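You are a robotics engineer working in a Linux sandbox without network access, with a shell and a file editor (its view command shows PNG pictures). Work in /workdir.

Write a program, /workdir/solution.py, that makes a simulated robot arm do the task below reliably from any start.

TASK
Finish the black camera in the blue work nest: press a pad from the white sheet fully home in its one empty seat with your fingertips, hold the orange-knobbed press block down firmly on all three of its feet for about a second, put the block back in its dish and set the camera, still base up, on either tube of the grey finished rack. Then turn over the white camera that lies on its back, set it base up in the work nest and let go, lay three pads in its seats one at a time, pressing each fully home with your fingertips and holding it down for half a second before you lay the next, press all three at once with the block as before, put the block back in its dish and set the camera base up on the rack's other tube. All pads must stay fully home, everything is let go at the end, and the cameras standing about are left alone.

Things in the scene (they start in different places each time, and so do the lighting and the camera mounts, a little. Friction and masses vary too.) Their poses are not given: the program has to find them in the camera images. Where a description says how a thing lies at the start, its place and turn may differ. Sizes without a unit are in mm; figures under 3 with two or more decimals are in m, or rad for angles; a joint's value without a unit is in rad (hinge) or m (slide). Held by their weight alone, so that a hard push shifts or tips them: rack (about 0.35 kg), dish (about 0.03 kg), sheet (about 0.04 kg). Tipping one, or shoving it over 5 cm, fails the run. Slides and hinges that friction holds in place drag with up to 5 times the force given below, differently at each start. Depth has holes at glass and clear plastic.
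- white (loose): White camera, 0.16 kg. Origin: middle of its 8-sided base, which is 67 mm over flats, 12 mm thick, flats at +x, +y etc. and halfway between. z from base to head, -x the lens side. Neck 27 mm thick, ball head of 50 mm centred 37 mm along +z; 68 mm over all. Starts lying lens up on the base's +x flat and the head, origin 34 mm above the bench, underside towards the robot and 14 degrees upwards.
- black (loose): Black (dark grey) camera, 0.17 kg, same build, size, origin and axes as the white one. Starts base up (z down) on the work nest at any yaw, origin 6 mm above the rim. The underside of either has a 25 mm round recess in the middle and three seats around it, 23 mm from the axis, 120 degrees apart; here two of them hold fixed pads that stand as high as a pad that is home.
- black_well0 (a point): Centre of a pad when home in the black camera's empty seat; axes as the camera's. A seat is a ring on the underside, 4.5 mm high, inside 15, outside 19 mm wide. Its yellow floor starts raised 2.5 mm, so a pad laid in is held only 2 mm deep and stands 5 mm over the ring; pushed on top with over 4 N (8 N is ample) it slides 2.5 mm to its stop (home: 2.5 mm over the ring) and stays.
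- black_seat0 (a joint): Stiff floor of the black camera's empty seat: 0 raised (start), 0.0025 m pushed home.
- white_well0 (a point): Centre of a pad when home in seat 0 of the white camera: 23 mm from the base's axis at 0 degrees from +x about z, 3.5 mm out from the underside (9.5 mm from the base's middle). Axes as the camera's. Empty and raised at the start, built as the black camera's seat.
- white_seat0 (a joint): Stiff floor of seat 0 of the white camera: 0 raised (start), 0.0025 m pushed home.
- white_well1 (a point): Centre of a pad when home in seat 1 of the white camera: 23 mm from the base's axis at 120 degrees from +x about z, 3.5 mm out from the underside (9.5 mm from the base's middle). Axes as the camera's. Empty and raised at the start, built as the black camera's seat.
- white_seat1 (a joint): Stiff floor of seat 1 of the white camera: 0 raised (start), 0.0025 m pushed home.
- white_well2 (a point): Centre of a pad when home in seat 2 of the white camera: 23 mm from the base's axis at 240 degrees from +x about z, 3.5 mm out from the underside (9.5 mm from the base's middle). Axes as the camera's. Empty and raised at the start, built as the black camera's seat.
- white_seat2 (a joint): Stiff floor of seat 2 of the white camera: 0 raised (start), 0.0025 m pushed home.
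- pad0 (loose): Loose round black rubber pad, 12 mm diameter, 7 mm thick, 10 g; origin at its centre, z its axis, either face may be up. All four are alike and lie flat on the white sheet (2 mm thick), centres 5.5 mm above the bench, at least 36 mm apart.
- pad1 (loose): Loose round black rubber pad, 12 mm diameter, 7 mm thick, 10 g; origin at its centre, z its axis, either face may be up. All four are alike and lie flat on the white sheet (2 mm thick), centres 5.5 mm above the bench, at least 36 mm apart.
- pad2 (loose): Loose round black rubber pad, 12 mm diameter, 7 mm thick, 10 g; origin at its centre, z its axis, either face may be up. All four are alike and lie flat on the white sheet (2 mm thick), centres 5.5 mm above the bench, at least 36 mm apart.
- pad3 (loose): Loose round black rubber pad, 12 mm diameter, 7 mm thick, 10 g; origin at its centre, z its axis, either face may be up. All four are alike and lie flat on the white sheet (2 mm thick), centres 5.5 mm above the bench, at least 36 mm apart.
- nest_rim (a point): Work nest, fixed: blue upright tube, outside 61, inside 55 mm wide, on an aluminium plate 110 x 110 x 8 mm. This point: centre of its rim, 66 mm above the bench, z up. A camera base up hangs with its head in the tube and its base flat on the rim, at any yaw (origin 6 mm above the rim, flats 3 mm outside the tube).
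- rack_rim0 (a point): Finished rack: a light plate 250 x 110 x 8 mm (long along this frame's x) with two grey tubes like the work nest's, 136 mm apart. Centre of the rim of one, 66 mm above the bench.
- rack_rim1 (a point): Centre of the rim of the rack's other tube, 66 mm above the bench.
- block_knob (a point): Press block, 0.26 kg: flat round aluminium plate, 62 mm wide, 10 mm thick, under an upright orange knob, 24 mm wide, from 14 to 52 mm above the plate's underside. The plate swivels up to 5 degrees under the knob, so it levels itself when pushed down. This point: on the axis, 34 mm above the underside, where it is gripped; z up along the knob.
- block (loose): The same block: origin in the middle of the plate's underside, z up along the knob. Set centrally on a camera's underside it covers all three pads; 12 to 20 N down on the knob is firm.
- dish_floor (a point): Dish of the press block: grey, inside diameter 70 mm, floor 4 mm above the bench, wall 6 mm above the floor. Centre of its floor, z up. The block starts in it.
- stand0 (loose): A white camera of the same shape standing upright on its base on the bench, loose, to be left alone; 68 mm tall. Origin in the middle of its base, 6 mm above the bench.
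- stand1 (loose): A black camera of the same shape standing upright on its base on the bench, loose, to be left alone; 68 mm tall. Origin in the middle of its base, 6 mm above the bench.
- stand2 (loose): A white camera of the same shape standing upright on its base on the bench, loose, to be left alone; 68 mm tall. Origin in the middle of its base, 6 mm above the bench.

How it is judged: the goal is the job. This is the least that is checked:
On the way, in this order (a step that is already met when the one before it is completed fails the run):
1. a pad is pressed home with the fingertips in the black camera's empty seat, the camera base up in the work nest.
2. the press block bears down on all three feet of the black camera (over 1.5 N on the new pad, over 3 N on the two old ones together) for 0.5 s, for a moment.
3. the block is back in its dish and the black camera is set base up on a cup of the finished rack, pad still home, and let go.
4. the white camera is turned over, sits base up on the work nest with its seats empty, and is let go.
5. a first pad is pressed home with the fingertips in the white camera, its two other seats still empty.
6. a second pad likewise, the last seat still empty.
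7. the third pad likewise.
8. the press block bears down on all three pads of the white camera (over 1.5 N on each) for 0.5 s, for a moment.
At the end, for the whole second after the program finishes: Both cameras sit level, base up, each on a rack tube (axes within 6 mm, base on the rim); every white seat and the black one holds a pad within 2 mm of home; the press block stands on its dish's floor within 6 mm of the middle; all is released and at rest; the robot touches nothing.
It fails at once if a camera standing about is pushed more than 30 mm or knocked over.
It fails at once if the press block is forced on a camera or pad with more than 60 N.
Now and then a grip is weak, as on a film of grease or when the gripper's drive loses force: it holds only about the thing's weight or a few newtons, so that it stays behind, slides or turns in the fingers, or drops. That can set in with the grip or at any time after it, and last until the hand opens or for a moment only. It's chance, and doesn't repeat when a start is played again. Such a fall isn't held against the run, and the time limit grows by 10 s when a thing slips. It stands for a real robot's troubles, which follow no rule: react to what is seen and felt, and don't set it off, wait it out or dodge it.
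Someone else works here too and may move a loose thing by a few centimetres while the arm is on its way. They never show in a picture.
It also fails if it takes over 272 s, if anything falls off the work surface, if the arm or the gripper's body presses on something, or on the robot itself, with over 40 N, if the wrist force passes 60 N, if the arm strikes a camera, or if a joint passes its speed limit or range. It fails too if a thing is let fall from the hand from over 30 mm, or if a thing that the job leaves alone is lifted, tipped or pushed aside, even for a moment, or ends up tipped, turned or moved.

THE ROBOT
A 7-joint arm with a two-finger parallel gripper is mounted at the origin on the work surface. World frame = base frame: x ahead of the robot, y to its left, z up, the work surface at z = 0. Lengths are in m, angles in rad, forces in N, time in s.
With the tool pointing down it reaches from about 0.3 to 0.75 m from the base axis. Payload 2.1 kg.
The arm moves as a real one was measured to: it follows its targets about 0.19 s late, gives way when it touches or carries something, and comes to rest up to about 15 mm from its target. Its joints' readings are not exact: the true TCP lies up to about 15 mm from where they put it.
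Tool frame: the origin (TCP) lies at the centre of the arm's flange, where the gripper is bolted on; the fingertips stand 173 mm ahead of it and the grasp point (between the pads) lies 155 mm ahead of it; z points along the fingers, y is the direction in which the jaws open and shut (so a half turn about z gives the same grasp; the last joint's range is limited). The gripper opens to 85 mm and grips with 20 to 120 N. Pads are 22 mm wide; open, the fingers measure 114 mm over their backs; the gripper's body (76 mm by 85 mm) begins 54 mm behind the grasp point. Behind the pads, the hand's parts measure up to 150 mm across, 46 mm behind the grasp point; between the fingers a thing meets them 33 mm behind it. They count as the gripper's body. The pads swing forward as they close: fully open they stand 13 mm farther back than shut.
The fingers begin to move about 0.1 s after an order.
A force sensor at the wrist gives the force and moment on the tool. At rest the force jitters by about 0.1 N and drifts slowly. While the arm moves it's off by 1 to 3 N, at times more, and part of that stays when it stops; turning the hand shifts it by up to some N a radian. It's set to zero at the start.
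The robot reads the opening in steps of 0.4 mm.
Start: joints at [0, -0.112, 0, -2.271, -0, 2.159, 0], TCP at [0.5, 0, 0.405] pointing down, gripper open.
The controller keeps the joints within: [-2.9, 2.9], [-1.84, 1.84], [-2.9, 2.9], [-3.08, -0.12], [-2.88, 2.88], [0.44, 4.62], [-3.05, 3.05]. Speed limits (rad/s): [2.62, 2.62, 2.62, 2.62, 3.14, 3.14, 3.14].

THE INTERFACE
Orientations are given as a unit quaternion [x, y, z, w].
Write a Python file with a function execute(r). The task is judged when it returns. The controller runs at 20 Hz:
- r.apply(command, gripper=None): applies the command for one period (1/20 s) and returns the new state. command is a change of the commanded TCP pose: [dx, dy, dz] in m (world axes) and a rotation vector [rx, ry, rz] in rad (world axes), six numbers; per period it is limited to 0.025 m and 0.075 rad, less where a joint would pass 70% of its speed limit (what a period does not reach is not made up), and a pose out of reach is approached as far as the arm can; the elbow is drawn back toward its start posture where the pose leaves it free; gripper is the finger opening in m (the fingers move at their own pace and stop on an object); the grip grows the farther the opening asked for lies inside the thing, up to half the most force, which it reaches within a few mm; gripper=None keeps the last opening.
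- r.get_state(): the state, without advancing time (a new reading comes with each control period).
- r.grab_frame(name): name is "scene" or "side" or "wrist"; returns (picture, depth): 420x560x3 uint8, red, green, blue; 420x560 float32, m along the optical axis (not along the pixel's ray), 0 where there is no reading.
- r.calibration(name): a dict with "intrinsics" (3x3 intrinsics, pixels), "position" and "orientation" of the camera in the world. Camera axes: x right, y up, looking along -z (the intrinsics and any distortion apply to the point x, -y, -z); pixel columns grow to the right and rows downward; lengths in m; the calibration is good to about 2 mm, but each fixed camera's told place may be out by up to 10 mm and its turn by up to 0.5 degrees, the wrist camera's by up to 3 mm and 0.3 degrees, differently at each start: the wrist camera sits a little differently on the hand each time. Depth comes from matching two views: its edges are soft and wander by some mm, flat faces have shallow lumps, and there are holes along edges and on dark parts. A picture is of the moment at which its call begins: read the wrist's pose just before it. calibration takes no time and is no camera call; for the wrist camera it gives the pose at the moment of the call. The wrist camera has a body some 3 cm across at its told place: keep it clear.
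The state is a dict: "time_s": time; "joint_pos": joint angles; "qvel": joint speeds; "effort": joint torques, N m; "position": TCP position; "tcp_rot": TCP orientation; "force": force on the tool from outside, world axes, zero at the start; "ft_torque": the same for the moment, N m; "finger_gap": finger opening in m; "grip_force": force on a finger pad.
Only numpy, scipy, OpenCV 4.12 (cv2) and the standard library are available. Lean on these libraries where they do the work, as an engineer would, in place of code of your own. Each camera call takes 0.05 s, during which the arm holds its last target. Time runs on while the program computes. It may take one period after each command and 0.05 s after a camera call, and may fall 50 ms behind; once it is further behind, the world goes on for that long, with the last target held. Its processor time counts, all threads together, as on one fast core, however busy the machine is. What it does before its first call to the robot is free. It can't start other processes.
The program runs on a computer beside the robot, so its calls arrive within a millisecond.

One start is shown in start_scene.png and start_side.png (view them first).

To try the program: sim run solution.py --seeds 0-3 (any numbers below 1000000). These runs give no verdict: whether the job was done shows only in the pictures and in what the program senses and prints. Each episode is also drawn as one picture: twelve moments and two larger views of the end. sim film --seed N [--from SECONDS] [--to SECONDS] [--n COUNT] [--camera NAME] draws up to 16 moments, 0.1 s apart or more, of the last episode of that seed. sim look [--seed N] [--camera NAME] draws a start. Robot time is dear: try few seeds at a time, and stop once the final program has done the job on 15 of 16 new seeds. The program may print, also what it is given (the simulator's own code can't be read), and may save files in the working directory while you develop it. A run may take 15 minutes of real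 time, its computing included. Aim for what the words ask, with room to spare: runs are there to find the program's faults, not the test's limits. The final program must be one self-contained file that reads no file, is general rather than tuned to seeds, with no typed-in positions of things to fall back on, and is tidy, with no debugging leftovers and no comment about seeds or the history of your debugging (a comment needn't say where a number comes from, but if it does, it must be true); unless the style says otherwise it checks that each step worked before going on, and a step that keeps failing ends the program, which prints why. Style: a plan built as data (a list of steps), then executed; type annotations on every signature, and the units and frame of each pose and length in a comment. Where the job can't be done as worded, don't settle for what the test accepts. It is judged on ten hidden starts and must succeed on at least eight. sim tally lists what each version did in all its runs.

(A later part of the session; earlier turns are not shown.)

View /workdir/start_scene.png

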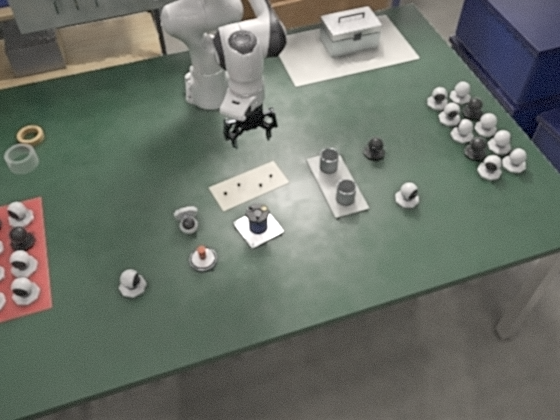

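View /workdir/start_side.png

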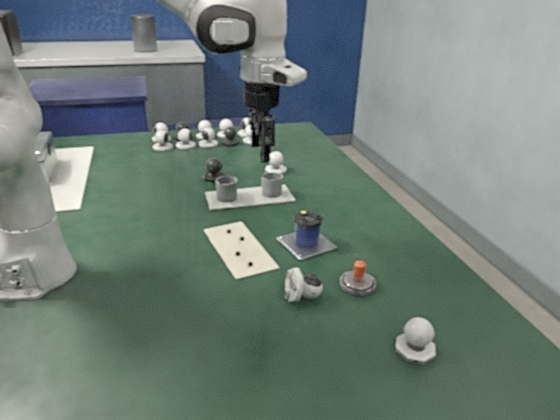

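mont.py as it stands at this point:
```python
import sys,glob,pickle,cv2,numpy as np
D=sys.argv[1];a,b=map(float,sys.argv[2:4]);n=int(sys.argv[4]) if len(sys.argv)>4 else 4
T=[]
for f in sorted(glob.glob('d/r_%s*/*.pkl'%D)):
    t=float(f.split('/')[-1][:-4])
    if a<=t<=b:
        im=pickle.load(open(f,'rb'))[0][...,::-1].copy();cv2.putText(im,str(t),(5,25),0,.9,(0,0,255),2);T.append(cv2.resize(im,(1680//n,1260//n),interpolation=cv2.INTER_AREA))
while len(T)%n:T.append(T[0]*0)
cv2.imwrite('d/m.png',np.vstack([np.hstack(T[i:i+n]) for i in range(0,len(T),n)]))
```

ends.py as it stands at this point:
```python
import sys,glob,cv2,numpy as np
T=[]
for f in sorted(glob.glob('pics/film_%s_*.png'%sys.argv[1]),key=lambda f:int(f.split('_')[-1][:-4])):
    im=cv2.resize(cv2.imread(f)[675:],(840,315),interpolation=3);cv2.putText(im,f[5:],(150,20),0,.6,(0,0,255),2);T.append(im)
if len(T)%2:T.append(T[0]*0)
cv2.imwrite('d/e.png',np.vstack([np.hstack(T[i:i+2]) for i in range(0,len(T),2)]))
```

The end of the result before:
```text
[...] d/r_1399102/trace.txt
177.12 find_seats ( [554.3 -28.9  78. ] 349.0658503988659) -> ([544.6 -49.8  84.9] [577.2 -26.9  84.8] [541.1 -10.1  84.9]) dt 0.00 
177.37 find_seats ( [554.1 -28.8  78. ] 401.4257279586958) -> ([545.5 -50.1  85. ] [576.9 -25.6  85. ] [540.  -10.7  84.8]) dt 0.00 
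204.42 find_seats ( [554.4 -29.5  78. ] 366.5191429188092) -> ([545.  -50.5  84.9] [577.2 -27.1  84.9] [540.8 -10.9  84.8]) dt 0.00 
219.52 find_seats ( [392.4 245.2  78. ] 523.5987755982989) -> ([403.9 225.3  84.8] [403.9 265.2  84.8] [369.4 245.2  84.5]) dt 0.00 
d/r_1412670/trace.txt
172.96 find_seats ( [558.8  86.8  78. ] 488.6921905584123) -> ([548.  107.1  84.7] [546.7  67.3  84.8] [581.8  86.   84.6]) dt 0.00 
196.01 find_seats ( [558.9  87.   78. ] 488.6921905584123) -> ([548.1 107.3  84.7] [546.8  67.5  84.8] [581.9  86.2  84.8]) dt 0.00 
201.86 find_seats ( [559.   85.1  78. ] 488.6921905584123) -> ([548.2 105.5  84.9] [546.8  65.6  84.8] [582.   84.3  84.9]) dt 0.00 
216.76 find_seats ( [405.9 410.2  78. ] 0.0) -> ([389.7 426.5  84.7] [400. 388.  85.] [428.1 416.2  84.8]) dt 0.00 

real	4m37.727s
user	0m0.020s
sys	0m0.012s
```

```bash
cd /workdir && python3 mont.py 1370464 63 84
```

View /workdir/d/m.png

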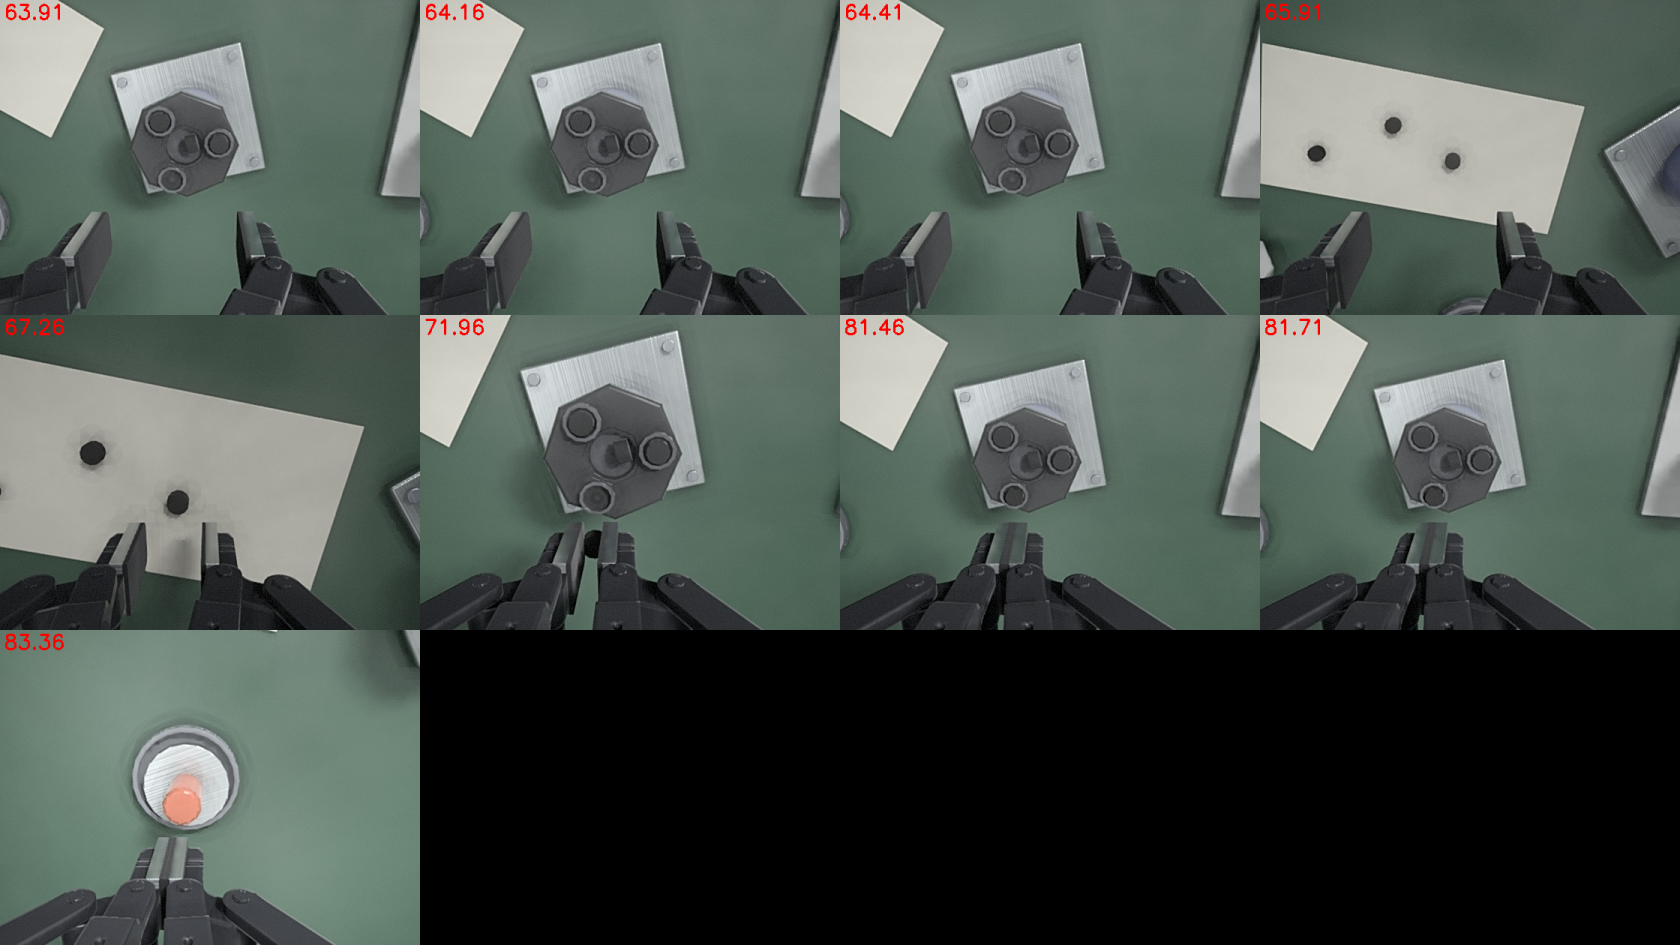

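```bash
cd /workdir && awk 'length>120' solution.py; grep -niE 'seed|debug|todo|open\(|pickle' solution.py; md5sum solution.py; sim run solution.py --seeds 100-103 > d/f1.txt 2>&1; grep -v 'done:' d/f1.txt; sed -n 1,20p d/f1.txt
```

```text
1c3b19944a9ea98db101c0ab59d4585c  solution.py
seed 100: ran (185.92 s, 0.33 s of it while the program computed)
  peaks (forces smoothed over 0.04 s; joint_speed as a share of its limit): {'wrist_N': 27.63, 'joint_speed': 0.33}
  printed:
    Job finished.
seed 101: ran (192.21 s, 0.31 s of it while the program computed)
  peaks (forces smoothed over 0.04 s; joint_speed as a share of its limit): {'wrist_N': 27.35, 'joint_speed': 0.32}
  printed:
     36.1 s  failed to press the feet with the block: it slipped out of the fingers
    Job finished.
seed 102: ran (191.51 s, 0.36 s of it while the program computed)
  peaks (forces smoothed over 0.04 s; joint_speed as a share of its limit): {'wrist_N': 27.89, 'joint_speed': 0.3}; upsets: ['rack was moved 26 mm at 62.3 s']
  printed:
    Job finished.
seed 103: ran (192.5 s, 0.25 s of it while the program computed)
  peaks (forces smoothed over 0.04 s; joint_speed as a share of its limit): {'wrist_N': 28.19, 'joint_speed': 0.33}; upsets: ['rack was moved 18 mm at 63.2 s']
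  printed:
    Job finished.
seed 100 drawn, picture: /workdir/pics/film_54_100.png
seed 101 drawn, picture: /workdir/pics/film_54_101.png
seed 102 drawn, picture: /workdir/pics/film_54_102.png
seed 103 drawn, picture: /workdir/pics/film_54_103.png
4 run
seed 100: ran (185.92 s, 0.33 s of it while the program computed)
  peaks (forces smoothed over 0.04 s; joint_speed as a share of its limit): {'wrist_N': 27.63, 'joint_speed': 0.33}
  printed:
      5.7 s  done: survey the bench
     14.1 s  done: gauge the fingertips
     28.2 s  done: fit the black camera's pad
     41.8 s  done: press the feet with the block
     53.0 s  done: put the block back in its dish
     69.4 s  done: set the camera on the rack
     96.1 s  done: turn the lying camera into the nest
    112.0 s  done: fit the first pad
    127.4 s  done: fit the second pad
    142.8 s  done: fit the third pad
    157.0 s  done: press the feet with the block
    168.3 s  done: put the block back in its dish
    184.6 s  done: set the camera on the rack
    Job finished.
seed 101: ran (192.21 s, 0.31 s of it while the program computed)
  peaks (forces smoothed over 0.04 s; joint_speed as a share of its limit): {'wrist_N': 27.35, 'joint_speed': 0.32}
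  printed:
```

```bash
cd /workdir && sim run solution.py --seeds 104-107 > d/f2.txt 2>&1; grep -v 'done:' d/f2.txt; sed -i "s#glob.glob('pics/film_%s_\*.png'%sys.argv\[1\])#glob.glob('pics/film_*_%s.png'%sys.argv[1])#" ends.py; python3 ends.py '10[0-7]'
```

View /workdir/d/e.png

```text
seed 104: ran (187.38 s, 0.28 s of it while the program computed)
  peaks (forces smoothed over 0.04 s; joint_speed as a share of its limit): {'wrist_N': 27.59, 'joint_speed': 0.33}
  printed:
    Job finished.
seed 105: ran (184.37 s, 0.28 s of it while the program computed)
  peaks (forces smoothed over 0.04 s; joint_speed as a share of its limit): {'wrist_N': 28.09, 'joint_speed': 0.35}; upsets: ['rack was moved 29 mm at 10.4 s']
  printed:
    Job finished.
seed 106: ran (189.97 s, 0.27 s of it while the program computed)
  peaks (forces smoothed over 0.04 s; joint_speed as a share of its limit): {'wrist_N': 28.17, 'joint_speed': 0.32}
  printed:
    Job finished.
seed 107: ran (197.26 s, 0.31 s of it while the program computed)
  peaks (forces smoothed over 0.04 s; joint_speed as a share of its limit): {'wrist_N': 28.04, 'joint_speed': 0.34}
  printed:
    Job finished.
seed 104 drawn, picture: /workdir/pics/film_58_104.png
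seed 105 drawn, picture: /workdir/pics/film_58_105.png
seed 106 drawn, picture: /workdir/pics/film_58_106.png
seed 107 drawn, picture: /workdir/pics/film_58_107.png
4 run
```

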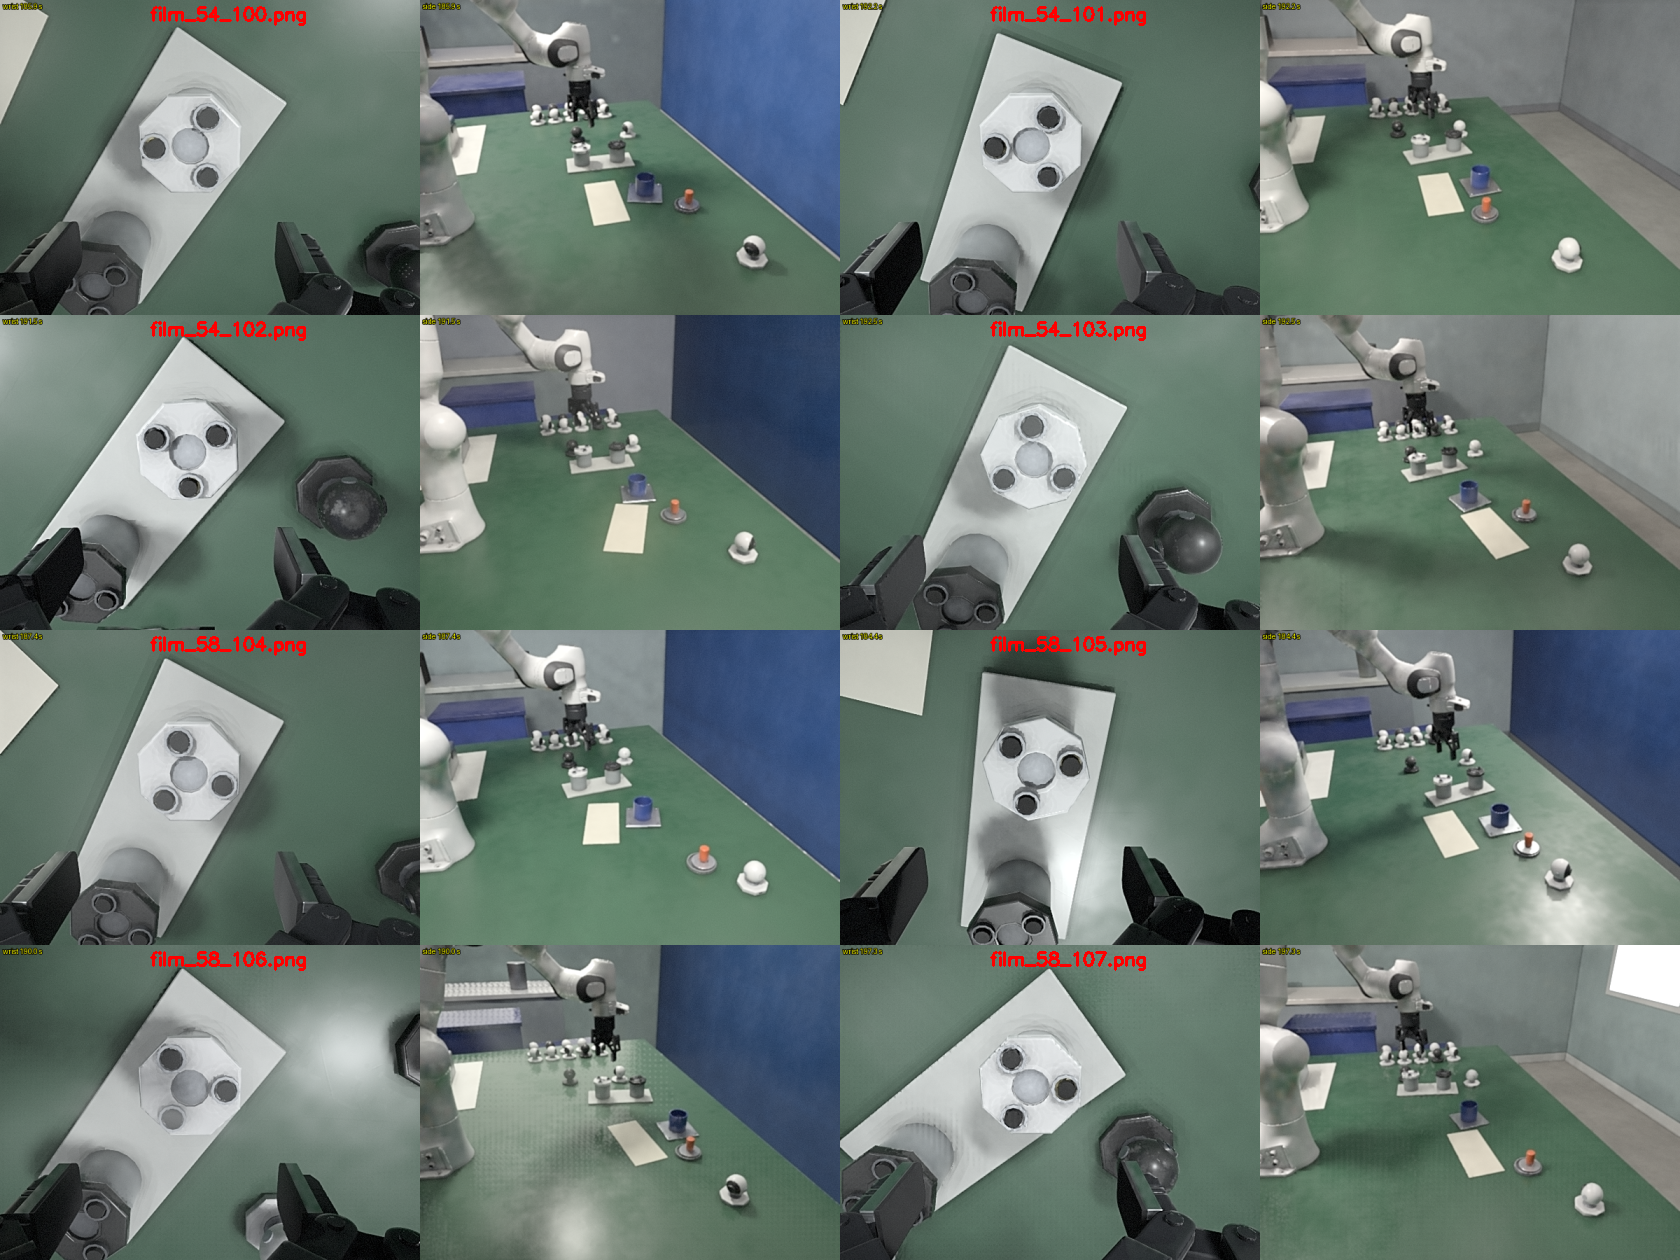

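```bash
cd /workdir && sim run solution.py --seeds 108-111 > d/f3.txt 2>&1; grep -v 'done:' d/f3.txt
```

```text
seed 108: ran (194.94 s, 0.29 s of it while the program computed)
  peaks (forces smoothed over 0.04 s; joint_speed as a share of its limit): {'wrist_N': 27.74, 'joint_speed': 0.34}; upsets: ['rack was moved 27 mm at 63.7 s']
  printed:
    Job finished.
seed 109: ran (192.97 s, 0.32 s of it while the program computed)
  peaks (forces smoothed over 0.04 s; joint_speed as a share of its limit): {'wrist_N': 27.25, 'joint_speed': 0.35}
  printed:
     35.8 s  failed to press the feet with the block: it slipped out of the fingers
    Job finished.
seed 110: ran (186.42 s, 0.28 s of it while the program computed)
  peaks (forces smoothed over 0.04 s; joint_speed as a share of its limit): {'wrist_N': 27.69, 'joint_speed': 0.35}
  printed:
    Job finished.
seed 111: ran (189.8 s, 0.3 s of it while the program computed)
  peaks (forces smoothed over 0.04 s; joint_speed as a share of its limit): {'wrist_N': 27.71, 'joint_speed': 0.32}
  printed:
    Job finished.
seed 108 drawn, picture: /workdir/pics/film_62_108.png
seed 109 drawn, picture: /workdir/pics/film_62_109.png
seed 110 drawn, picture: /workdir/pics/film_62_110.png
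seed 111 drawn, picture: /workdir/pics/film_62_111.png
4 run
```

```bash
cd /workdir && sim run solution.py --seeds 112-115 > d/f4.txt 2>&1; grep -v 'done:' d/f4.txt; mkdir -p d/keep; sed -i "s#glob.glob('pics/film_\*_%s.png'%sys.argv\[1\])#sum((glob.glob('pics/film_*_%s.png'%a) for a in sys.argv[1:]),[])#" ends.py; python3 ends.py '10[89]' '11[0-5]'; sim tally | tail -6; md5sum solution.py
```

View /workdir/d/e.png

```text
seed 112: ran (196.95 s, 0.3 s of it while the program computed)
  peaks (forces smoothed over 0.04 s; joint_speed as a share of its limit): {'wrist_N': 27.76, 'joint_speed': 0.33}
  printed:
    179.3 s  failed to set the camera on the rack: it slipped out of the fingers
    Job finished.
seed 113: ran (184.95 s, 0.3 s of it while the program computed)
  peaks (forces smoothed over 0.04 s; joint_speed as a share of its limit): {'wrist_N': 27.99, 'joint_speed': 0.33}
  printed:
    Job finished.
seed 114: ran (181.14 s, 0.34 s of it while the program computed)
  peaks (forces smoothed over 0.04 s; joint_speed as a share of its limit): {'wrist_N': 27.37, 'joint_speed': 0.34}
  printed:
    Job finished.
seed 115: ran (181.16 s, 0.36 s of it while the program computed)
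  peaks (forces smoothed over 0.04 s; joint_speed as a share of its limit): {'wrist_N': 27.49, 'joint_speed': 0.35}
  printed:
    Job finished.
seed 112 drawn, picture: /workdir/pics/film_66_112.png
seed 113 drawn, picture: /workdir/pics/film_66_113.png
seed 114 drawn, picture: /workdir/pics/film_66_114.png
seed 115 drawn, picture: /workdir/pics/film_66_115.png
4 run
version 8, dev.py: 12 runs, on seeds 0,2-12; peak wrist force 29 N, highest fall 1 mm, largest shift of a thing to be left alone 2 mm
version 9, inj.py: 4 runs, on seeds 0-1,3-4; peak wrist force 40 N, highest fall 78 mm, largest shift of a thing to be left alone 1 mm
version 10, inj.py: 13 runs, on seeds 0-1,3-4; peak wrist force 40 N, highest fall 80 mm, largest shift of a thing to be left alone 11 mm
version 11, dev.py: 4 runs, on seeds 20-23; peak wrist force 28 N, highest fall 0 mm, largest shift of a thing to be left alone 2 mm
version 12, inj.py: 3 runs, on seeds 0-1,4; peak wrist force 28 N, highest fall 71 mm, largest shift of a thing to be left alone 2 mm
version 13, solution.py as it stands: 16 runs, on seeds 100-115; peak wrist force 28 N, highest fall 0 mm, largest shift of a thing to be left alone 2 mm
1c3b19944a9ea98db101c0ab59d4585c  solution.py
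```

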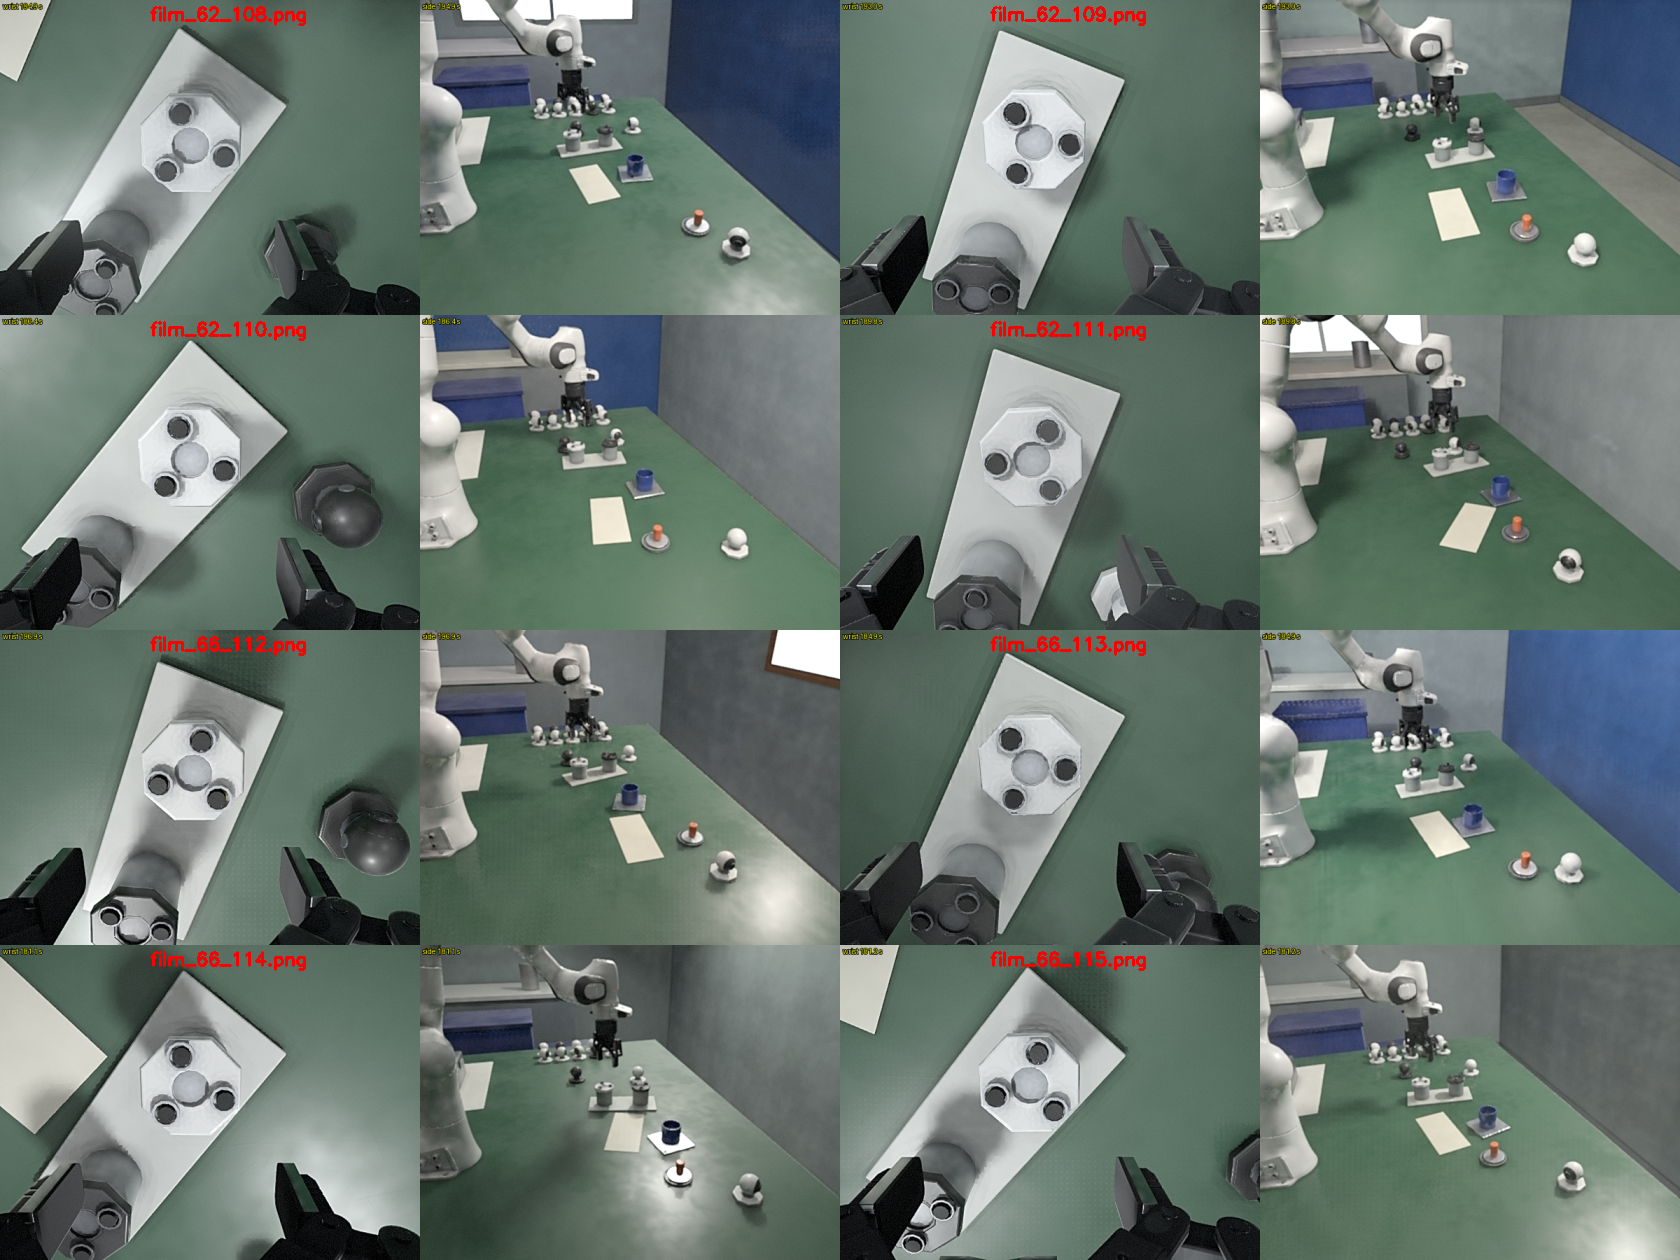

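```bash
cd /workdir && for s in $(seq 100 115); do sim film --seed $s --from 0 --to 181 --n 2 --camera scene | tail -1; done | tee d/films.txt | tail -2; python3 - <<'E'
import cv2,re,numpy as np
T=[]
for f in re.findall(r'/workdir\S+png',open('/workdir/d/films.txt').read()):
    im=cv2.imread(f);sh=im.shape;w=sh[0]*4//3
    d=cv2.absdiff(cv2.blur(im[:,:w],(2,2)),cv2.blur(im[:,w:2*w],(2,2))).max(2)
    o=im[:,:w]//2+40;o[d>28]=(0,0,255);T.append(cv2.resize(o,(480,360),interpolation=3))
print(sh,len(T));cv2.imwrite('/workdir/d/diff.png',np.vstack([np.hstack(T[i:i+4]) for i in range(0,16,4)]))
E
```

View /workdir/d/diff.png

```text
picture: /workdir/pics/part_14_114.png
picture: /workdir/pics/part_15_115.png
(450, 1200, 3) 16
```

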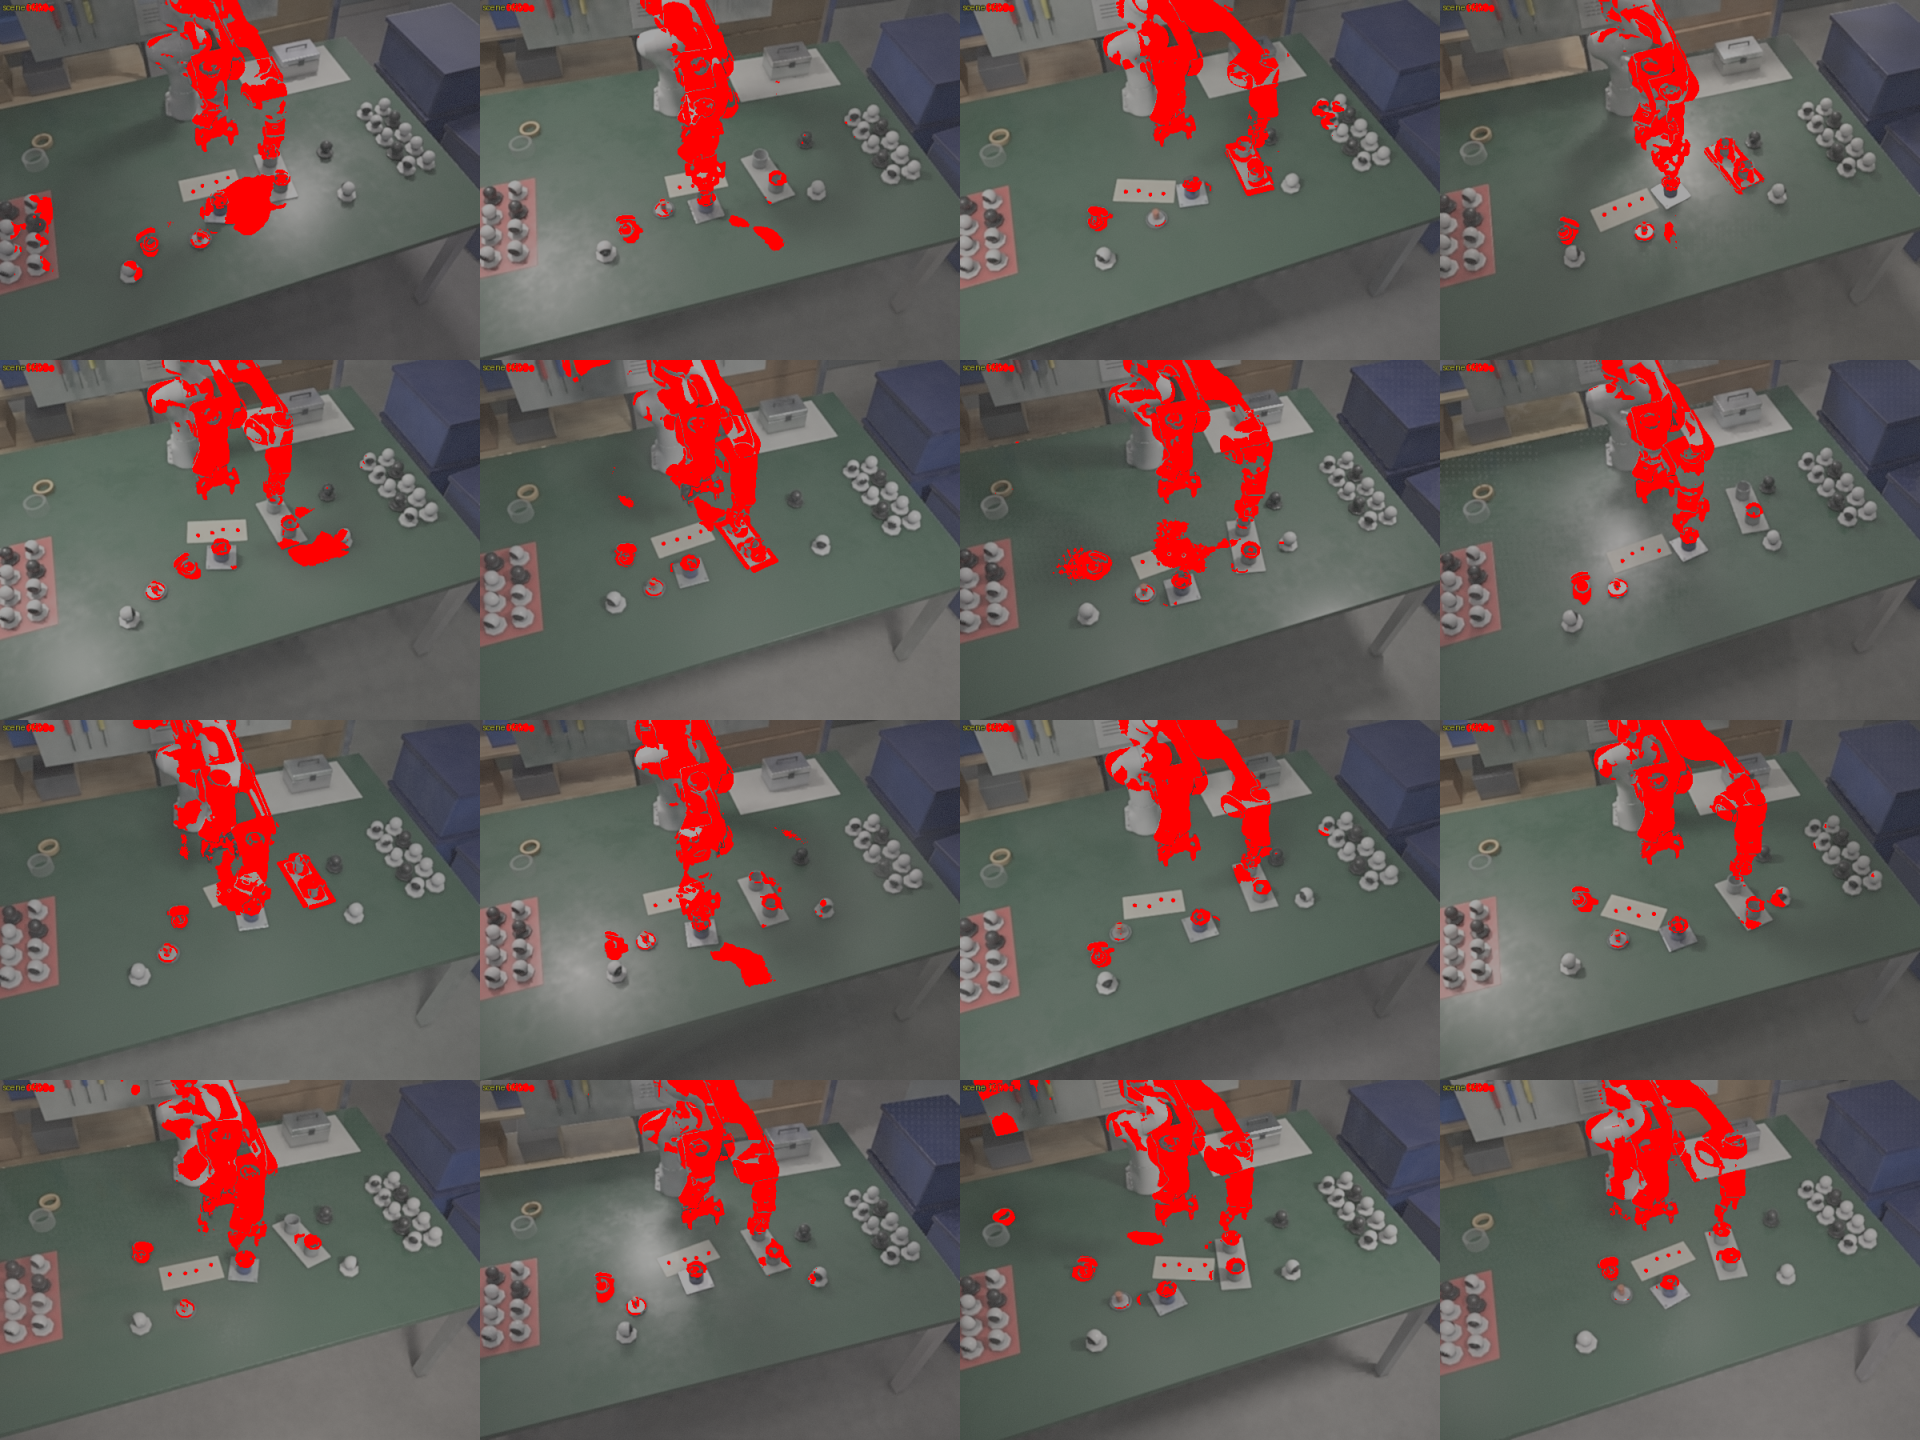

